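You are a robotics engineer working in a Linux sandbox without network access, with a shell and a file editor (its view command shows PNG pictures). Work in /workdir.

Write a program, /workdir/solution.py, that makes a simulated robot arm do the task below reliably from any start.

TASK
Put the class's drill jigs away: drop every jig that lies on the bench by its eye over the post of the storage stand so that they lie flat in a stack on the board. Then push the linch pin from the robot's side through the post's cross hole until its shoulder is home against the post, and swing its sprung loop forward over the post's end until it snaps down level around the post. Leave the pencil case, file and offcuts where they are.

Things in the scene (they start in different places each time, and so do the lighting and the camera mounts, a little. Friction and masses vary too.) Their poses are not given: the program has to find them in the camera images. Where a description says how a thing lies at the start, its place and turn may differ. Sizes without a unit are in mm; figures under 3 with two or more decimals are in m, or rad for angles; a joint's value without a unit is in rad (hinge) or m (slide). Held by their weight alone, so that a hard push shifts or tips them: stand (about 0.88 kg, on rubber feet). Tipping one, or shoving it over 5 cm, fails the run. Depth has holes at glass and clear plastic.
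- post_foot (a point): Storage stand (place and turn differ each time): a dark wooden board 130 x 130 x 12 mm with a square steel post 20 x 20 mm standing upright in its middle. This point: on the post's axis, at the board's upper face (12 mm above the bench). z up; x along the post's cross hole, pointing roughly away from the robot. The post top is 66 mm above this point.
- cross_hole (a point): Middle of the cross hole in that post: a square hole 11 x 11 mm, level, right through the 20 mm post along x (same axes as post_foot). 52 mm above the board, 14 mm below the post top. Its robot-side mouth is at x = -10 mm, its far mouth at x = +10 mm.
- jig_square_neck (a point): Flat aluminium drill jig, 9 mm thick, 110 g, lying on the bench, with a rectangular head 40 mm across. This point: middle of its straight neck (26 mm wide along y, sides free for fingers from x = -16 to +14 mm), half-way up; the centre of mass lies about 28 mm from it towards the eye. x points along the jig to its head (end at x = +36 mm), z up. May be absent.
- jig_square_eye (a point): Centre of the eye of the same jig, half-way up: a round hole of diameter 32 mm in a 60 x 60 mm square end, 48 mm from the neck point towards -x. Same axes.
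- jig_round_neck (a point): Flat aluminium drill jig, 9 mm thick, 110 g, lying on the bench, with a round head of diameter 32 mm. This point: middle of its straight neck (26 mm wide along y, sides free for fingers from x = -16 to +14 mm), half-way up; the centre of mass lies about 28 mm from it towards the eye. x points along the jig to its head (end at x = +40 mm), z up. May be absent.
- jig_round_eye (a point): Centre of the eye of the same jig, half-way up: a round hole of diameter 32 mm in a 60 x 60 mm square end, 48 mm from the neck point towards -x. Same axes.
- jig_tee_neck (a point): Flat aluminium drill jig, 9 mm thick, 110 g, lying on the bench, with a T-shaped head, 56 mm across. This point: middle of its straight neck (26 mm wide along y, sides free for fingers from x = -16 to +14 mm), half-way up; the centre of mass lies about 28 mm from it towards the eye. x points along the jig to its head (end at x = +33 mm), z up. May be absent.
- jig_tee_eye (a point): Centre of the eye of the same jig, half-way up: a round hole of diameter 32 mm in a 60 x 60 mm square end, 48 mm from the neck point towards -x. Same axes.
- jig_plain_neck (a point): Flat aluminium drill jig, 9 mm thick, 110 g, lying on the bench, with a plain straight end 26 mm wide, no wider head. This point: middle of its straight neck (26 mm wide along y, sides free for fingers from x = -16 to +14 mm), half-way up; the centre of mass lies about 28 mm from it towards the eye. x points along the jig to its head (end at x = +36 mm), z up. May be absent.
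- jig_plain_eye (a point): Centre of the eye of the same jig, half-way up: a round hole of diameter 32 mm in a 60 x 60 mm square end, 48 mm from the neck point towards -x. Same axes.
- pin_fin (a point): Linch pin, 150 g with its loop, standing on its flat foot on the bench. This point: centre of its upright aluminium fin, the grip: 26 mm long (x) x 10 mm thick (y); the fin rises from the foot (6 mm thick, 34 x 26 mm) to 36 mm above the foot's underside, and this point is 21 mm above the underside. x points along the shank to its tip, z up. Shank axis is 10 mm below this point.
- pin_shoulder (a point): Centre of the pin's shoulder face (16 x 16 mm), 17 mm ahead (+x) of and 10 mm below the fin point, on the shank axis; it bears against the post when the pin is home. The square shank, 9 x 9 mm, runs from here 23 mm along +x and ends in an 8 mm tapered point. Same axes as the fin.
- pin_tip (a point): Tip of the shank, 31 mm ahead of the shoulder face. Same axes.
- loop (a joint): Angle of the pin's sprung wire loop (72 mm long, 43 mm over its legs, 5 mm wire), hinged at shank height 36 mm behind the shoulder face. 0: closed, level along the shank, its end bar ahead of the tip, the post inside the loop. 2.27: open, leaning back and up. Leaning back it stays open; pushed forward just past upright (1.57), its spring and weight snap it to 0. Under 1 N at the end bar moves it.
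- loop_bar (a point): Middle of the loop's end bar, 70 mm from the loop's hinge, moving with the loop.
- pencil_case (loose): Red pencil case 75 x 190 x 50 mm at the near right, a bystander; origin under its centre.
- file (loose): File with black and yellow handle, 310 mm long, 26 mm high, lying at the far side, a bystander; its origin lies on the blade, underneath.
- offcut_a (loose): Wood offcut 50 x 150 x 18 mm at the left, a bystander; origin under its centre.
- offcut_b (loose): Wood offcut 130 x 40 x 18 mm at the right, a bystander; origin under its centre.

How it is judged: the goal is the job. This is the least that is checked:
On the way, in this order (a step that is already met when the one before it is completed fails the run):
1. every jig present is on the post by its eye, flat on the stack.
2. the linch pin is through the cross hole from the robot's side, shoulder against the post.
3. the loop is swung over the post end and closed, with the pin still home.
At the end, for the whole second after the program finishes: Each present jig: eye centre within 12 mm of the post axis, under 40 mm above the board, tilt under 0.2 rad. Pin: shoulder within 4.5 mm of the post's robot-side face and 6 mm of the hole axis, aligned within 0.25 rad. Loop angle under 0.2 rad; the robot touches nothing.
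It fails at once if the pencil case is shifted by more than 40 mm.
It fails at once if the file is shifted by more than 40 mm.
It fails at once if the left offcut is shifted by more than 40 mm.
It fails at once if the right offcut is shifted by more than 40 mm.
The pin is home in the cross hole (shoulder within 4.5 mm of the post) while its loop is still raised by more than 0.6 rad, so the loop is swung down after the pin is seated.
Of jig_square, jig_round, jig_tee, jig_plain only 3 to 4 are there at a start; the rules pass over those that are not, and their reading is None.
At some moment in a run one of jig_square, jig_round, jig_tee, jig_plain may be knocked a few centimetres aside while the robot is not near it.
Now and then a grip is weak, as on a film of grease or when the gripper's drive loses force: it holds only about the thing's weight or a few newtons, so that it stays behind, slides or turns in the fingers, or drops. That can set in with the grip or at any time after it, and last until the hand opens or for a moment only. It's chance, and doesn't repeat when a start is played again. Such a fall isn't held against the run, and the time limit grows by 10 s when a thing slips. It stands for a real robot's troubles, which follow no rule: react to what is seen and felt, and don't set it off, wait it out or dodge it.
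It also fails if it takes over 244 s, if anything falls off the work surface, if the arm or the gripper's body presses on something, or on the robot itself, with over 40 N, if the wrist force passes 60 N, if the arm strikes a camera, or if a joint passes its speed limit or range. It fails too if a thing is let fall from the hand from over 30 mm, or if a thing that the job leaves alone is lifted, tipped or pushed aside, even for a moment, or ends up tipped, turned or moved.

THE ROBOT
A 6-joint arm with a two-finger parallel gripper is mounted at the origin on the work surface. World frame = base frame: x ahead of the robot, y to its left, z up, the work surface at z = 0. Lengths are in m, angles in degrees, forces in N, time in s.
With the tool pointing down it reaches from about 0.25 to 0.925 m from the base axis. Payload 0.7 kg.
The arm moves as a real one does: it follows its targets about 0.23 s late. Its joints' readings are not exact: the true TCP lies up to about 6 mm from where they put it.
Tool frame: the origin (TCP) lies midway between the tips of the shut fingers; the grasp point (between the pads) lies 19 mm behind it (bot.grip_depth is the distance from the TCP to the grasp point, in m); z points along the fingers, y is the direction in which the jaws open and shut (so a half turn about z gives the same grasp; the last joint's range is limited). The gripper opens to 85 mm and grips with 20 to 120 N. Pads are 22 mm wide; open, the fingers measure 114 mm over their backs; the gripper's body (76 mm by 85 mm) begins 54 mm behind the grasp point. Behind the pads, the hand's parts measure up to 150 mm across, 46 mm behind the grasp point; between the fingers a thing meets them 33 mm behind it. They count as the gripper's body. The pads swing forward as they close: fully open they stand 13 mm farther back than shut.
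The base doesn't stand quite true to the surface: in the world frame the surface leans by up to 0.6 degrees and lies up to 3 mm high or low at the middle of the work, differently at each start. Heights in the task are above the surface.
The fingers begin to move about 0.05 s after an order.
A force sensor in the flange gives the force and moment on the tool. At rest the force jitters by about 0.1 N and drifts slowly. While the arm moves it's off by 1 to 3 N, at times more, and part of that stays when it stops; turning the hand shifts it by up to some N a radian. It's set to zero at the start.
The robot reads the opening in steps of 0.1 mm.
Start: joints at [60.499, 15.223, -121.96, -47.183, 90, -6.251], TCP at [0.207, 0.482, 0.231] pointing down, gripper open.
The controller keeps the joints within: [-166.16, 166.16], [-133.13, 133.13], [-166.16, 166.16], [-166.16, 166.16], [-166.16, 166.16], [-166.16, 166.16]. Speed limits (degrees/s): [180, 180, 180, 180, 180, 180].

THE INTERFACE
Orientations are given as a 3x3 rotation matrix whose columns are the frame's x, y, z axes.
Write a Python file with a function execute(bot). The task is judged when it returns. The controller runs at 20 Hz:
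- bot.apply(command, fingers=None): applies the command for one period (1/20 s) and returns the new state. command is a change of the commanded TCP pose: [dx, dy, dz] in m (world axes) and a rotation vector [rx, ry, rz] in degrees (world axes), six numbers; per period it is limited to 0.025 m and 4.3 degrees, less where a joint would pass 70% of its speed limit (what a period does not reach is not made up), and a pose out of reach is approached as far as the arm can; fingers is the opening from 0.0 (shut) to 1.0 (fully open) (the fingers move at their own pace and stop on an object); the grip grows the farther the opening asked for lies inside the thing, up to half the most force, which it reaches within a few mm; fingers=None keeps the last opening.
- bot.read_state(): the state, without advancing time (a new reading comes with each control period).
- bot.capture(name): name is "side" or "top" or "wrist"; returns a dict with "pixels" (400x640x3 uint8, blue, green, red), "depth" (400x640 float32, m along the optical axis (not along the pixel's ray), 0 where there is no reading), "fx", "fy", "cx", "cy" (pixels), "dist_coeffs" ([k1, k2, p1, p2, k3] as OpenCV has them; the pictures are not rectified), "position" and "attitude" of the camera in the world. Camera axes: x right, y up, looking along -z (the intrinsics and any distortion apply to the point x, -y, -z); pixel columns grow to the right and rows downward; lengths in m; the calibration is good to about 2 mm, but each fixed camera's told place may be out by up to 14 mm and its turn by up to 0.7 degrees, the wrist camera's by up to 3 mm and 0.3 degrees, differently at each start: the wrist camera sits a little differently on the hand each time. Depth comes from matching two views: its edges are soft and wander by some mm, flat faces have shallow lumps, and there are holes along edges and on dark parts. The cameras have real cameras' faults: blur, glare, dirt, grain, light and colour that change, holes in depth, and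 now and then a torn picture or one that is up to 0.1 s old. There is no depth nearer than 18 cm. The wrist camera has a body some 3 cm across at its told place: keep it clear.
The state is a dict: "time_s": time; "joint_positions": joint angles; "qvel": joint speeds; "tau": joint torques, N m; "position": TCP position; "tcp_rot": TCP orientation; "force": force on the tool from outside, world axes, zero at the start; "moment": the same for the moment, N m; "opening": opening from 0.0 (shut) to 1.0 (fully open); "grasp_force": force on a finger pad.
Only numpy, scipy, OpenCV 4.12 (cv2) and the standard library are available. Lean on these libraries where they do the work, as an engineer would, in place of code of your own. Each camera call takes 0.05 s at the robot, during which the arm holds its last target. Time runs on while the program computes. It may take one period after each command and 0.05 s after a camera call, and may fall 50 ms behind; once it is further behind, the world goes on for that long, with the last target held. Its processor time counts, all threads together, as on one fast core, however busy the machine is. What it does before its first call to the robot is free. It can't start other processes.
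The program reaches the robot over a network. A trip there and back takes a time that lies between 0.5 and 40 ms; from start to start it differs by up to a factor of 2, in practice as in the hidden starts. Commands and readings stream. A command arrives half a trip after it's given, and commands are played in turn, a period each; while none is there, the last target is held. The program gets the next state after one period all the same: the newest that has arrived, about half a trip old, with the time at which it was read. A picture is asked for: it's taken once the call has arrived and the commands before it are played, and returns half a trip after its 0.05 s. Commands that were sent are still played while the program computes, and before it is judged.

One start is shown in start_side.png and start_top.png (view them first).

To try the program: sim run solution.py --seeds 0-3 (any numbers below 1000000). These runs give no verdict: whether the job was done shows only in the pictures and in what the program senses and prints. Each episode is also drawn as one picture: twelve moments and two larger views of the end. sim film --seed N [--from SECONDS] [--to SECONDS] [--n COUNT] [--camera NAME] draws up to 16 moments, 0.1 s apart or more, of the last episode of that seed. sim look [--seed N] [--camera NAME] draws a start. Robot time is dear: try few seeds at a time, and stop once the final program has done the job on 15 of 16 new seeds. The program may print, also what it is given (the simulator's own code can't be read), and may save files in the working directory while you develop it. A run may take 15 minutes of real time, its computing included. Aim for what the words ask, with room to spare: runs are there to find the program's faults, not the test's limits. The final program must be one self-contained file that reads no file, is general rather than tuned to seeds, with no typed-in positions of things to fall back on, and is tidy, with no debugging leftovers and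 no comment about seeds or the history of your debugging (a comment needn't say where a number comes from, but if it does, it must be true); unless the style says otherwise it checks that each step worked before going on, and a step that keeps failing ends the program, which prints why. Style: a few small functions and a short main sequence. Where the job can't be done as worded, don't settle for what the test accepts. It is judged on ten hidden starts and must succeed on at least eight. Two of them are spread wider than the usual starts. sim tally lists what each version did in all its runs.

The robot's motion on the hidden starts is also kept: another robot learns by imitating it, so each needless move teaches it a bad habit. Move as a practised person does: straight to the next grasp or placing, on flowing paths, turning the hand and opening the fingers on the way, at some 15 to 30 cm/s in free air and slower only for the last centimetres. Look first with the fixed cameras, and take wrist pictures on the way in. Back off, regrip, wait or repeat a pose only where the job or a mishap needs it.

View /workdir/start_side.png

View /workdir/start_top.png

```bash
cd /workdir; ls -la; sim --help; sim run --help; sim look --help; sim film --help; nproc; python3 -V; python3 -c "import scipy,matplotlib;print(scipy.__version__)"
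```

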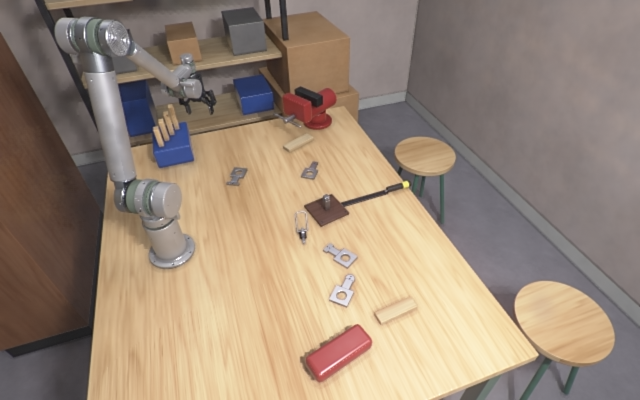

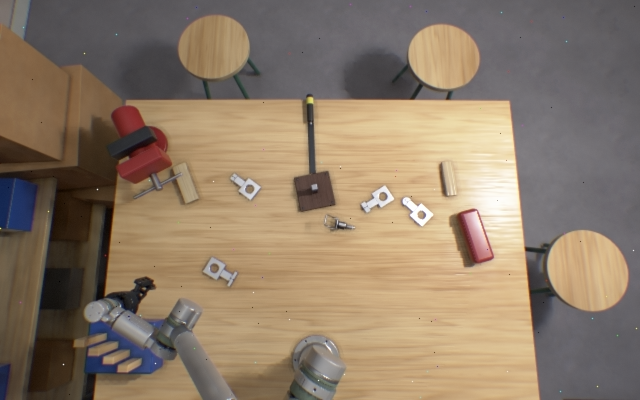

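```text
total 568
drwxr-xr-x  3 agent agent   4096 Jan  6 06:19 .
drwxr-xr-x 23 root  root    4096 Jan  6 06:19 ..
drwxr-xr-x  2 agent agent   4096 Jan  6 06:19 pics
-rw-r--r--  1 agent agent 284840 Jan  1  1970 start_side.png
-rw-r--r--  1 agent agent 280205 Jan  1  1970 start_top.png
usage: sim [-h] {run,look,film,tally} ...

positional arguments:
  {run,look,film,tally}

options:
  -h, --help            show this help message and exit
usage: sim run [-h] [--seeds SEEDS] [--film] program

positional arguments:
  program

options:
  -h, --help     show this help message and exit
  --seeds SEEDS
  --film
usage: sim look [-h] [--seed SEED] [--camera CAMERA]

options:
  -h, --help       show this help message and exit
  --seed SEED
  --camera CAMERA
usage: sim film [-h] [--seed SEED] [--from START] [--to STOP] [--n N]
                [--camera CAMERA]

options:
  -h, --help       show this help message and exit
  --seed SEED
  --from START
  --to STOP
  --n N
  --camera CAMERA
4
Python 3.13.15
Traceback (most recent call last):
  File "<string>", line 1, in <module>
    import scipy,matplotlib;print(scipy.__version__)
    ^^^^^^^^^^^^^^^^^^^^^^^
ModuleNotFoundError: No module named 'matplotlib'
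```

```bash
cd /workdir; mkdir -p d; cat > probe.py <<'E'
import numpy as np, pickle, time
def execute(bot):
    s=bot.read_state(); print(s, bot.grip_depth)
    out={'s':s}
    for n in ('top','side','wrist'):
        c=bot.capture(n); out[n]=c
        print(n,{k:v for k,v in c.items() if k not in('pixels','depth')})
    pickle.dump(out,open('d/start_%d.pkl'%(time.time()*1000%1e8),'wb'))
E
sim run probe.py --seeds 0-5; ls d pics; sim look --seed 1 --camera wrist; sim tally
```

```text
seed 0: ran (1.47 s)
  peaks (forces smoothed over 0.04 s; joint_speed as a share of its limit): {'wrist_N': 0.03, 'joint_speed': 0.0}
  printed:
    {'time_s': 0.0, 'joint_positions': array([  60.49830181,   15.25233561, -121.98589489,  -47.16198035,
             90.00024673,   -6.2519348 ]), 'qvel': array([ 0.01888407, -0.00448821, -0.02082886,  0.00138373, -0.05566962,
            0.00877344]), 'tau': array([-2.40136414e-02, -2.15570393e+01,  9.17094611e+00, -2.52992641e+00,
           -3.31749244e-03,  4.70654978e-03]), 'position': array([0.20709275, 0.48208462, 0.23079612]), 'tcp_rot': array([[ 3.94739629e-01,  9.18792790e-01, -6.59107326e-04],
           [ 9.18792075e-01, -3.94740151e-01, -1.15614312e-03],
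           [-1.32243209e-03, -1.49207081e-04, -9.99999114e-01]]), 'force': array([0., 0., 0.]), 'moment': array([-7.46959113e-05, -1.05099534e-03,  6.35758009e-04]), 'grasp_force': 0.0, 'opening': 0.9998360655737705} 0.0187
    top {'fx': 362.55, 'fy': 362.05, 'cx': 317.875, 'cy': 199.63333333333333, 'dist_coeffs': array([-0.05533,  0.06123, -0.00026,  0.00124, -0.02078]), 'position': array([ 0.31724382, -0.02235124,  1.28469069]), 'attitude': array([[-0.03049735,  0.97976474, -0.19781546],
           [-0.99950021, -0.0315406 , -0.00212449],
           [-0.00832072,  0.19765181,  0.98023698]])}
    side {'fx': 391.97, 'fy': 391.51, 'cx': 324.31, 'cy': 203.04, 'dist_coeffs': array([-5.293e-02,  5.821e-02,  7.000e-05,  2.400e-04, -1.911e-02]), 'position': array([ 0.21963337, -1.0270299 ,  1.04121393]), 'attitude': array([[ 0.94899017,  0.21441064, -0.23118336],
           [-0.31529611,  0.63959365, -0.70107655],
           [-0.00245486,  0.73820596,  0.67457092]])}
    wrist {'fx': 195.9733333333333, 'fy': 195.9, 'cx': 327.43333333333334, 'cy': 203.4466666666667, 'dist_coeffs': array([0., 0., 0., 0., 0.]), 'position': array([0.24717462, 0.5493392 , 0.37306564]), 'attitude': array([[ 9.18817797e-01,  3.76397842e-01,  1.18737187e-01],
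           [-3.94681961e-01,  8.76307336e-01,  2.76245547e-01],
           [-7.20405535e-05, -3.00682750e-01,  9.53724215e-01]])}
seed 1: ran (1.47 s)
  peaks (forces smoothed over 0.04 s; joint_speed as a share of its limit): {'wrist_N': 0.03, 'joint_speed': 0.0}
  printed:
    {'time_s': 0.0, 'joint_positions': array([  60.49894513,   15.252534  , -121.98666684,  -47.16221449,
             90.0004618 ,   -6.25074631]), 'qvel': array([-0.01094671, -0.00517949, -0.00861847, -0.04068471,  0.05390733,
            0.04649008]), 'tau': array([-1.26257161e-01, -1.65535797e+01,  9.24998407e+00, -2.53706203e+00,
            6.07908528e-03,  1.08694432e-02]), 'position': array([0.20708392, 0.48208255, 0.2307896 ]), 'tcp_rot': array([[ 3.94748363e-01,  9.18789031e-01, -6.68688688e-04],
           [ 9.18788304e-01, -3.94748899e-01, -1.16548521e-03],
           [-1.33479915e-03, -1.54309967e-04, -9.99999097e-01]]), 'force': array([0., 0., 0.]), 'moment': array([0.01218163, 0.00812062, 0.00459017]), 'grasp_force': 0.0, 'opening': 0.9998360655737705} 0.0187
    top {'fx': 362.55, 'fy': 362.05, 'cx': 317.875, 'cy': 199.63333333333333, 'dist_coeffs': array([-0.05533,  0.06123, -0.00026,  0.00124, -0.02078]), 'position': array([ 3.00370422e-01, -8.96944563e-04,  1.29873500e+00]), 'attitude': array([[-0.039181  ,  0.97944874, -0.19785101],
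           [-0.99913788, -0.04112109, -0.00570518],
           [-0.01372378,  0.1974569 ,  0.9802155 ]])}
    side {'fx': 391.97, 'fy': 391.51, 'cx': 324.31, 'cy': 203.04, 'dist_coeffs': array([-5.293e-02,  5.821e-02,  7.000e-05,  2.400e-04, -1.911e-02]), 'position': array([ 0.2280325 , -1.00714008,  1.06264602]), 'attitude': array([[ 0.9392856 ,  0.2568649 , -0.2275148 ],
           [-0.34177946,  0.64144248, -0.68683211],
           [-0.0304854 ,  0.7228914 ,  0.69028883]])}
    wrist {'fx': 195.9733333333333, 'fy': 195.9, 'cx': 327.43333333333334, 'cy': 203.4466666666667, 'dist_coeffs': array([0., 0., 0., 0., 0.]), 'position': array([0.24717158, 0.54933918, 0.37307112]), 'attitude': array([[ 9.18819218e-01,  3.76393870e-01,  1.18738787e-01],
           [-3.94678653e-01,  8.76308119e-01,  2.76247788e-01],
           [-7.37889705e-05, -3.00685441e-01,  9.53723367e-01]])}
seed 2: ran (1.47 s)
  peaks (forces smoothed over 0.04 s; joint_speed as a share of its limit): {'wrist_N': 0.01, 'joint_speed': 0.0}
  printed:
    {'time_s': 0.0, 'joint_positions': array([  60.49929657,   15.25294117, -121.98617743,  -47.16204337,
             89.99986139,   -6.25039016]), 'qvel': array([ 0.00148251, -0.02762608,  0.00629446,  0.01857053,  0.01105228,
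           -0.01217813]), 'tau': array([ 3.90781574e-03, -1.67888475e+01,  9.15338260e+00, -2.52864375e+00,
           -1.55462961e-03, -8.32908917e-03]), 'position': array([0.2070845 , 0.48208547, 0.23078881]), 'tcp_rot': array([[ 3.94748437e-01,  9.18789005e-01, -6.60324957e-04],
           [ 9.18788269e-01, -3.94748963e-01, -1.17199958e-03],
           [-1.33748292e-03, -1.44053820e-04, -9.99999095e-01]]), 'force': array([0., 0., 0.]), 'moment': array([-0.000187  ,  0.00176973,  0.00133454]), 'grasp_force': 0.0, 'opening': 0.9998360655737705} 0.0187
    top {'fx': 362.55, 'fy': 362.05, 'cx': 317.875, 'cy': 199.63333333333333, 'dist_coeffs': array([-0.05533,  0.06123, -0.00026,  0.00124, -0.02078]), 'position': array([0.30575908, 0.00242884, 1.31006615]), 'attitude': array([[-0.10126658,  0.97307497, -0.20705116],
           [-0.99483477, -0.10050908,  0.0142025 ],
           [-0.00699042,  0.20741993,  0.97822702]])}
    side {'fx': 391.97, 'fy': 391.51, 'cx': 324.31, 'cy': 203.04, 'dist_coeffs': array([-5.293e-02,  5.821e-02,  7.000e-05,  2.400e-04, -1.911e-02]), 'position': array([ 0.21583522, -1.00634479,  1.07459782]), 'attitude': array([[ 0.94306248,  0.22040687, -0.24910633],
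           [-0.3323785 ,  0.65274706, -0.68076854],
           [ 0.01255736,  0.72480486,  0.68883977]])}
    wrist {'fx': 195.9733333333333, 'fy': 195.9, 'cx': 327.43333333333334, 'cy': 203.4466666666667, 'dist_coeffs': array([0., 0., 0., 0., 0.]), 'position': array([0.24716866, 0.54933589, 0.37307447]), 'attitude': array([[ 9.18817410e-01,  3.76398480e-01,  1.18738165e-01],
           [-3.94682863e-01,  8.76306238e-01,  2.76247742e-01],
           [-7.17647221e-05, -3.00685154e-01,  9.53723457e-01]])}
seed 3: ran (1.47 s)
  peaks (forces smoothed over 0.04 s; joint_speed as a share of its limit): {'wrist_N': 0.02, 'joint_speed': 0.0}
  printed:
    {'time_s': 0.0, 'joint_positions': array([  60.49857482,   15.25278519, -121.98659796,  -47.16214187,
             90.00073458,   -6.25098465]), 'qvel': array([-0.03241603,  0.02149631,  0.01114519, -0.00234137, -0.01253297,
           -0.03611078]), 'tau': array([ 1.47421920e-01, -2.16696262e+01,  9.14625406e+00, -2.51451499e+00,
            1.19383693e-02, -1.67207284e-03]), 'position': array([0.20708623, 0.48208187, 0.23078758]), 'tcp_rot': array([[ 3.94750477e-01,  9.18788118e-01, -6.75030887e-04],
           [ 9.18787391e-01, -3.94751022e-01, -1.16700880e-03],
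           [-1.33870295e-03, -1.59532587e-04, -9.99999091e-01]]), 'force': array([0., 0., 0.]), 'moment': array([-0.00958992,  0.00150205,  0.00731064]), 'grasp_force': 0.0, 'opening': 0.9998360655737705} 0.0187
    top {'fx': 362.55, 'fy': 362.05, 'cx': 317.875, 'cy': 199.63333333333333, 'dist_coeffs': array([-0.05533,  0.06123, -0.00026,  0.00124, -0.02078]), 'position': array([ 0.30718196, -0.00854384,  1.30550891]), 'attitude': array([[ 0.02339978,  0.98268656, -0.18379222],
           [-0.99972048,  0.02237959, -0.00762339],
           [-0.00337821,  0.18391924,  0.98293555]])}
    side {'fx': 391.97, 'fy': 391.51, 'cx': 324.31, 'cy': 203.04, 'dist_coeffs': array([-5.293e-02,  5.821e-02,  7.000e-05,  2.400e-04, -1.911e-02]), 'position': array([ 0.18845513, -0.99270162,  1.03987677]), 'attitude': array([[ 0.9430087 ,  0.21246094, -0.2561151 ],
           [-0.33207601,  0.65043842, -0.68312179],
           [ 0.0214504 ,  0.72923947,  0.68392227]])}
    wrist {'fx': 195.9733333333333, 'fy': 195.9, 'cx': 327.43333333333334, 'cy': 203.4466666666667, 'dist_coeffs': array([0., 0., 0., 0., 0.]), 'position': array([0.24717608, 0.54933697, 0.37306895]), 'attitude': array([[ 9.18815482e-01,  3.76404075e-01,  1.18735343e-01],
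           [-3.94687351e-01,  8.76304474e-01,  2.76246925e-01],
           [-6.78442965e-05, -3.00683289e-01,  9.53724045e-01]])}
seed 4: ran (1.47 s)
  peaks (forces smoothed over 0.04 s; joint_speed as a share of its limit): {'wrist_N': 0.03, 'joint_speed': 0.0}
  printed:
    {'time_s': 0.0, 'joint_positions': array([  60.49898162,   15.25244921, -121.98651636,  -47.16163353,
             90.0005064 ,   -6.25102401]), 'qvel': array([ 0.01171831,  0.02745651, -0.03845805,  0.06956906, -0.02132955,
            0.00414972]), 'tau': array([-8.73112364e-02, -2.13596186e+01,  9.24055581e+00, -2.53368245e+00,
           -1.39735948e-02, -6.27003532e-03]), 'position': array([0.20708301, 0.48208195, 0.23078973]), 'tcp_rot': array([[ 3.94743321e-01,  9.18791194e-01, -6.72336517e-04],
           [ 9.18790462e-01, -3.94743863e-01, -1.17035352e-03],
           [-1.34071122e-03, -1.55747143e-04, -9.99999089e-01]]), 'force': array([0., 0., 0.]), 'moment': array([ 0.00170118, -0.00318177,  0.01488912]), 'grasp_force': 0.0, 'opening': 0.9998360655737705} 0.0187
    top {'fx': 362.55, 'fy': 362.05, 'cx': 317.875, 'cy': 199.63333333333333, 'dist_coeffs': array([-0.05533,  0.06123, -0.00026,  0.00124, -0.02078]), 'position': array([ 0.29995077, -0.01358083,  1.3011387 ]), 'attitude': array([[ 0.07930829,  0.97646739, -0.20055331],
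           [-0.99684383,  0.07840199, -0.01247046],
           [ 0.00354679,  0.20090934,  0.97960342]])}
    side {'fx': 391.97, 'fy': 391.51, 'cx': 324.31, 'cy': 203.04, 'dist_coeffs': array([-5.293e-02,  5.821e-02,  7.000e-05,  2.400e-04, -1.911e-02]), 'position': array([ 0.24084453, -1.03571693,  1.08092289]), 'attitude': array([[ 0.95976   ,  0.20033442, -0.19679143],
           [-0.2806471 ,  0.65955746, -0.6972956 ],
           [-0.00989705,  0.72446537,  0.68924014]])}
    wrist {'fx': 195.9733333333333, 'fy': 195.9, 'cx': 327.43333333333334, 'cy': 203.4466666666667, 'dist_coeffs': array([0., 0., 0., 0., 0.]), 'position': array([0.24717447, 0.54934036, 0.37307304]), 'attitude': array([[ 9.18818689e-01,  3.76395919e-01,  1.18736386e-01],
           [-3.94679885e-01,  8.76308452e-01,  2.76244974e-01],
           [-7.22175169e-05, -3.00681907e-01,  9.53724481e-01]])}
seed 5: ran (1.47 s)
  peaks (forces smoothed over 0.04 s; joint_speed as a share of its limit): {'wrist_N': 0.02, 'joint_speed': 0.0}
  printed:
    {'time_s': 0.0, 'joint_positions': array([  60.49899955,   15.25239051, -121.98625139,  -47.16285464,
             90.00057489,   -6.25157901]), 'qvel': array([ 0.00502447,  0.0414583 , -0.01709273, -0.056749  , -0.01563214,
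            0.00396827]), 'tau': array([-3.91970354e-02, -2.16804394e+01,  1.13079107e+01, -2.51778388e+00,
           -1.72340129e-02,  5.40892512e-03]), 'position': array([0.20708598, 0.48208806, 0.23079567]), 'tcp_rot': array([[ 3.94734151e-01,  9.18795143e-01, -6.60099835e-04],
           [ 9.18794441e-01, -3.94734673e-01, -1.14629933e-03],
           [-1.31377855e-03, -1.54012567e-04, -9.99999125e-01]]), 'force': array([0., 0., 0.]), 'moment': array([-0.01432915, -0.00503972, -0.00122248]), 'grasp_force': 0.0, 'opening': 0.9998360655737705} 0.0187
    top {'fx': 362.55, 'fy': 362.05, 'cx': 317.875, 'cy': 199.63333333333333, 'dist_coeffs': array([-0.05533,  0.06123, -0.00026,  0.00124, -0.02078]), 'position': array([ 0.30396509, -0.00342911,  1.28591762]), 'attitude': array([[-0.02136972,  0.98038175, -0.19594633],
           [-0.99975145, -0.01970914,  0.01042085],
           [ 0.00635448,  0.19612032,  0.98055925]])}
    side {'fx': 391.97, 'fy': 391.51, 'cx': 324.31, 'cy': 203.04, 'dist_coeffs': array([-5.293e-02,  5.821e-02,  7.000e-05,  2.400e-04, -1.911e-02]), 'position': array([ 0.19806629, -1.02096414,  1.05992715]), 'attitude': array([[ 0.93889024,  0.24555521, -0.24122138],
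           [-0.34348476,  0.62268054, -0.70305559],
           [-0.0224351 ,  0.7429479 ,  0.66897315]])}
    wrist {'fx': 195.9733333333333, 'fy': 195.9, 'cx': 327.43333333333334, 'cy': 203.4466666666667, 'dist_coeffs': array([0., 0., 0., 0., 0.]), 'position': array([0.2471683 , 0.54933647, 0.37307353]), 'attitude': array([[ 9.18817973e-01,  3.76397849e-01,  1.18735803e-01],
           [-3.94681551e-01,  8.76308277e-01,  2.76243147e-01],
           [-7.18402962e-05, -3.00679999e-01,  9.53725082e-01]])}
6 run
d:
start_16412952.pkl
start_16413151.pkl
start_16413265.pkl
start_16413343.pkl
start_16417714.pkl
start_16417866.pkl

pics:
picture: /workdir/pics/look_1.png
version 1, probe.py: 6 runs, on seeds 0-5; peak wrist force 0 N, highest fall 0 mm, largest shift of a thing to be left alone 0 mm
The program as it stands hasn't run.
```

```bash
cd /workdir; cat > v.py <<'E'
import pickle,glob,cv2,numpy as np
fs=sorted(glob.glob('d/start_*.pkl'))
D=[pickle.load(open(f,'rb')) for f in fs]
ims=[cv2.resize(d['top']['pixels'][70:330,100:540],None,fx=2,fy=2,interpolation=cv2.INTER_CUBIC) for d in D]
cv2.imwrite('pics/a.png',np.vstack([np.hstack(ims[i:i+2]) for i in (0,2,4)]))
def dv(c):
    h,w=c['depth'].shape
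    u,v=np.meshgrid(np.arange(w),np.arange(h))
    K=np.array([[c['fx'],0,c['cx']],[0,c['fy'],c['cy']],[0,0,1]])
    n=cv2.undistortPoints(np.stack([u,v],-1).reshape(-1,1,2).astype(float),K,c['dist_coeffs']).reshape(h,w,2)
    r=np.stack([n[...,0],-n[...,1],-np.ones((h,w))],-1)@c['attitude'].T
    P=c['position']+r*c['depth'][...,None]
    im=cv2.applyColorMap(np.clip((P[...,2]+.02)/.08*255,0,255).astype(np.uint8),cv2.COLORMAP_JET); im[c['depth']==0]=0
    return im
d=D[0]
cv2.imwrite('pics/b.png',np.vstack([np.hstack([d[n]['pixels'],dv(d[n])]) for n in('top','side','wrist')]))
E
python3 v.py
```

View /workdir/pics/a.png

View /workdir/pics/b.png

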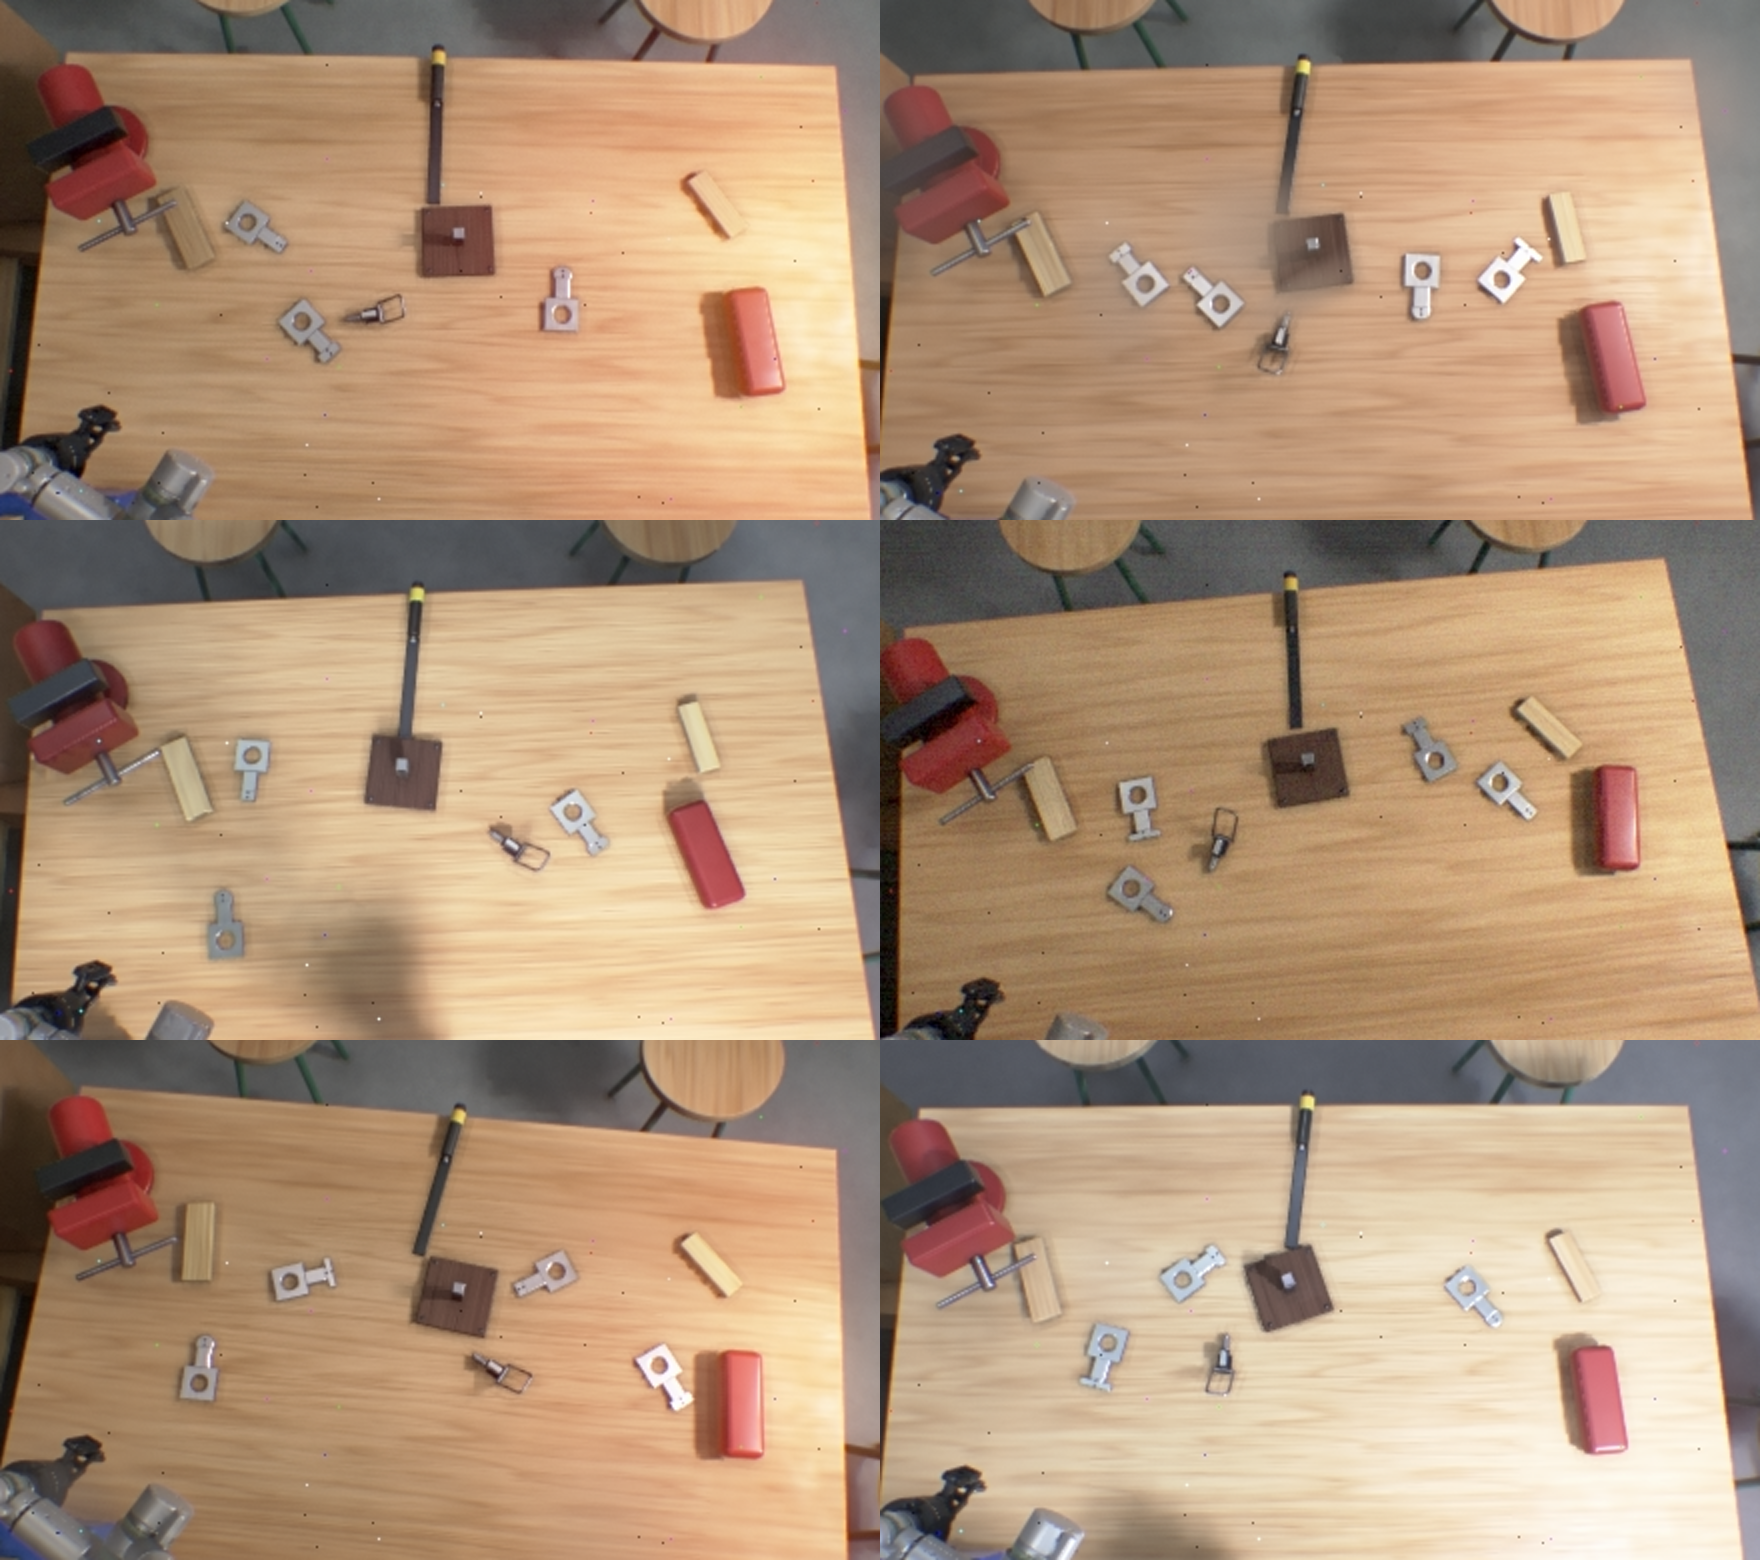

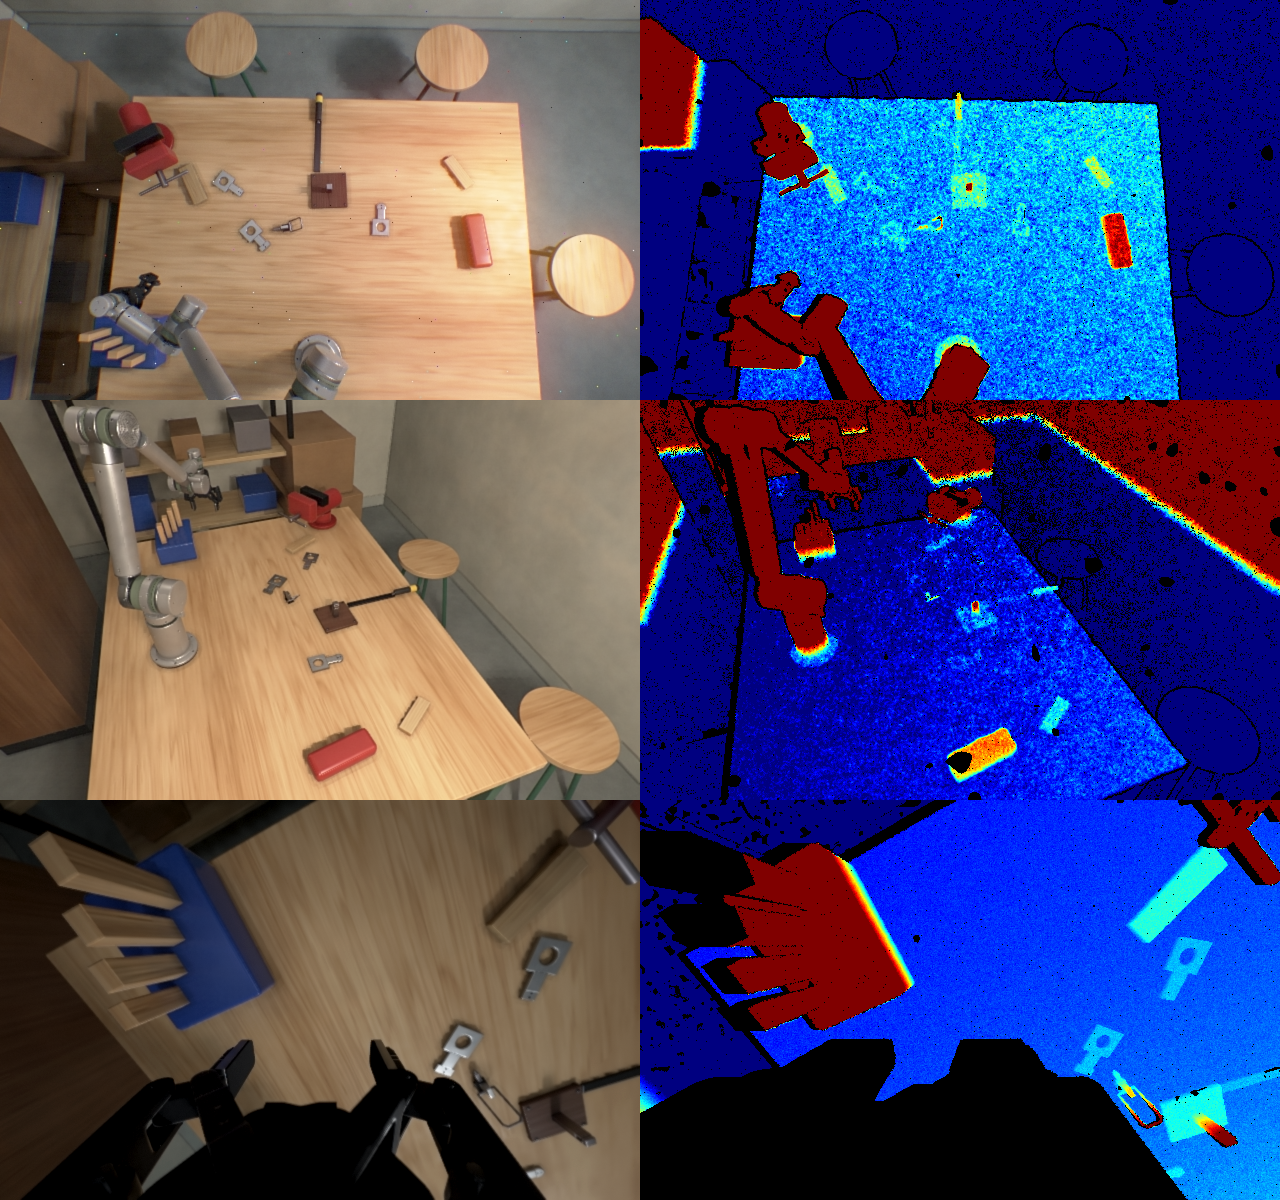

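```bash
cd /workdir; cat > v2.py <<'E'
import pickle,glob,cv2,numpy as np
D=[pickle.load(open(f,'rb')) for f in sorted(glob.glob('d/start_*.pkl'))]
def ortho(c,z=0.009):
    x,y=np.meshgrid(np.arange(.9,.2,-.002),np.arange(.6,-.6,-.002),indexing='ij')
    P=(np.stack([x,y,0*x+z],-1)-c['position'])@c['attitude']*[1,-1,-1]
    K=np.array([[c['fx'],0,c['cx']],[0,c['fy'],c['cy']],[0,0,1]])
    uv=cv2.projectPoints(P.reshape(-1,3),np.zeros(3),np.zeros(3),K,c['dist_coeffs'])[0].reshape(*x.shape,2).astype('f4')
    return cv2.remap(c['pixels'],uv,None,cv2.INTER_LINEAR)
R=[]
for d in D:
    o=ortho(d['top']); f=np.log((o[...,0]+5.)/(o[...,2]+5.))
    R.append(np.hstack([o,cv2.cvtColor(np.clip((f+1)*200,0,255).astype('u1'),8),ortho(d['side'])]))
cv2.imwrite('pics/a.png',np.vstack(R[:5]))
cv2.imwrite('pics/b.png',np.vstack([np.hstack([cv2.resize((255*(d['wrist']['pixels'][220:330,200:450]/255)**.5).astype('u1'),None,fx=3,fy=3,interpolation=cv2.INTER_CUBIC) for d in D[i:i+2]]) for i in (0,2,4)]))
E
python3 v2.py
```

View /workdir/pics/a.png

View /workdir/pics/b.png

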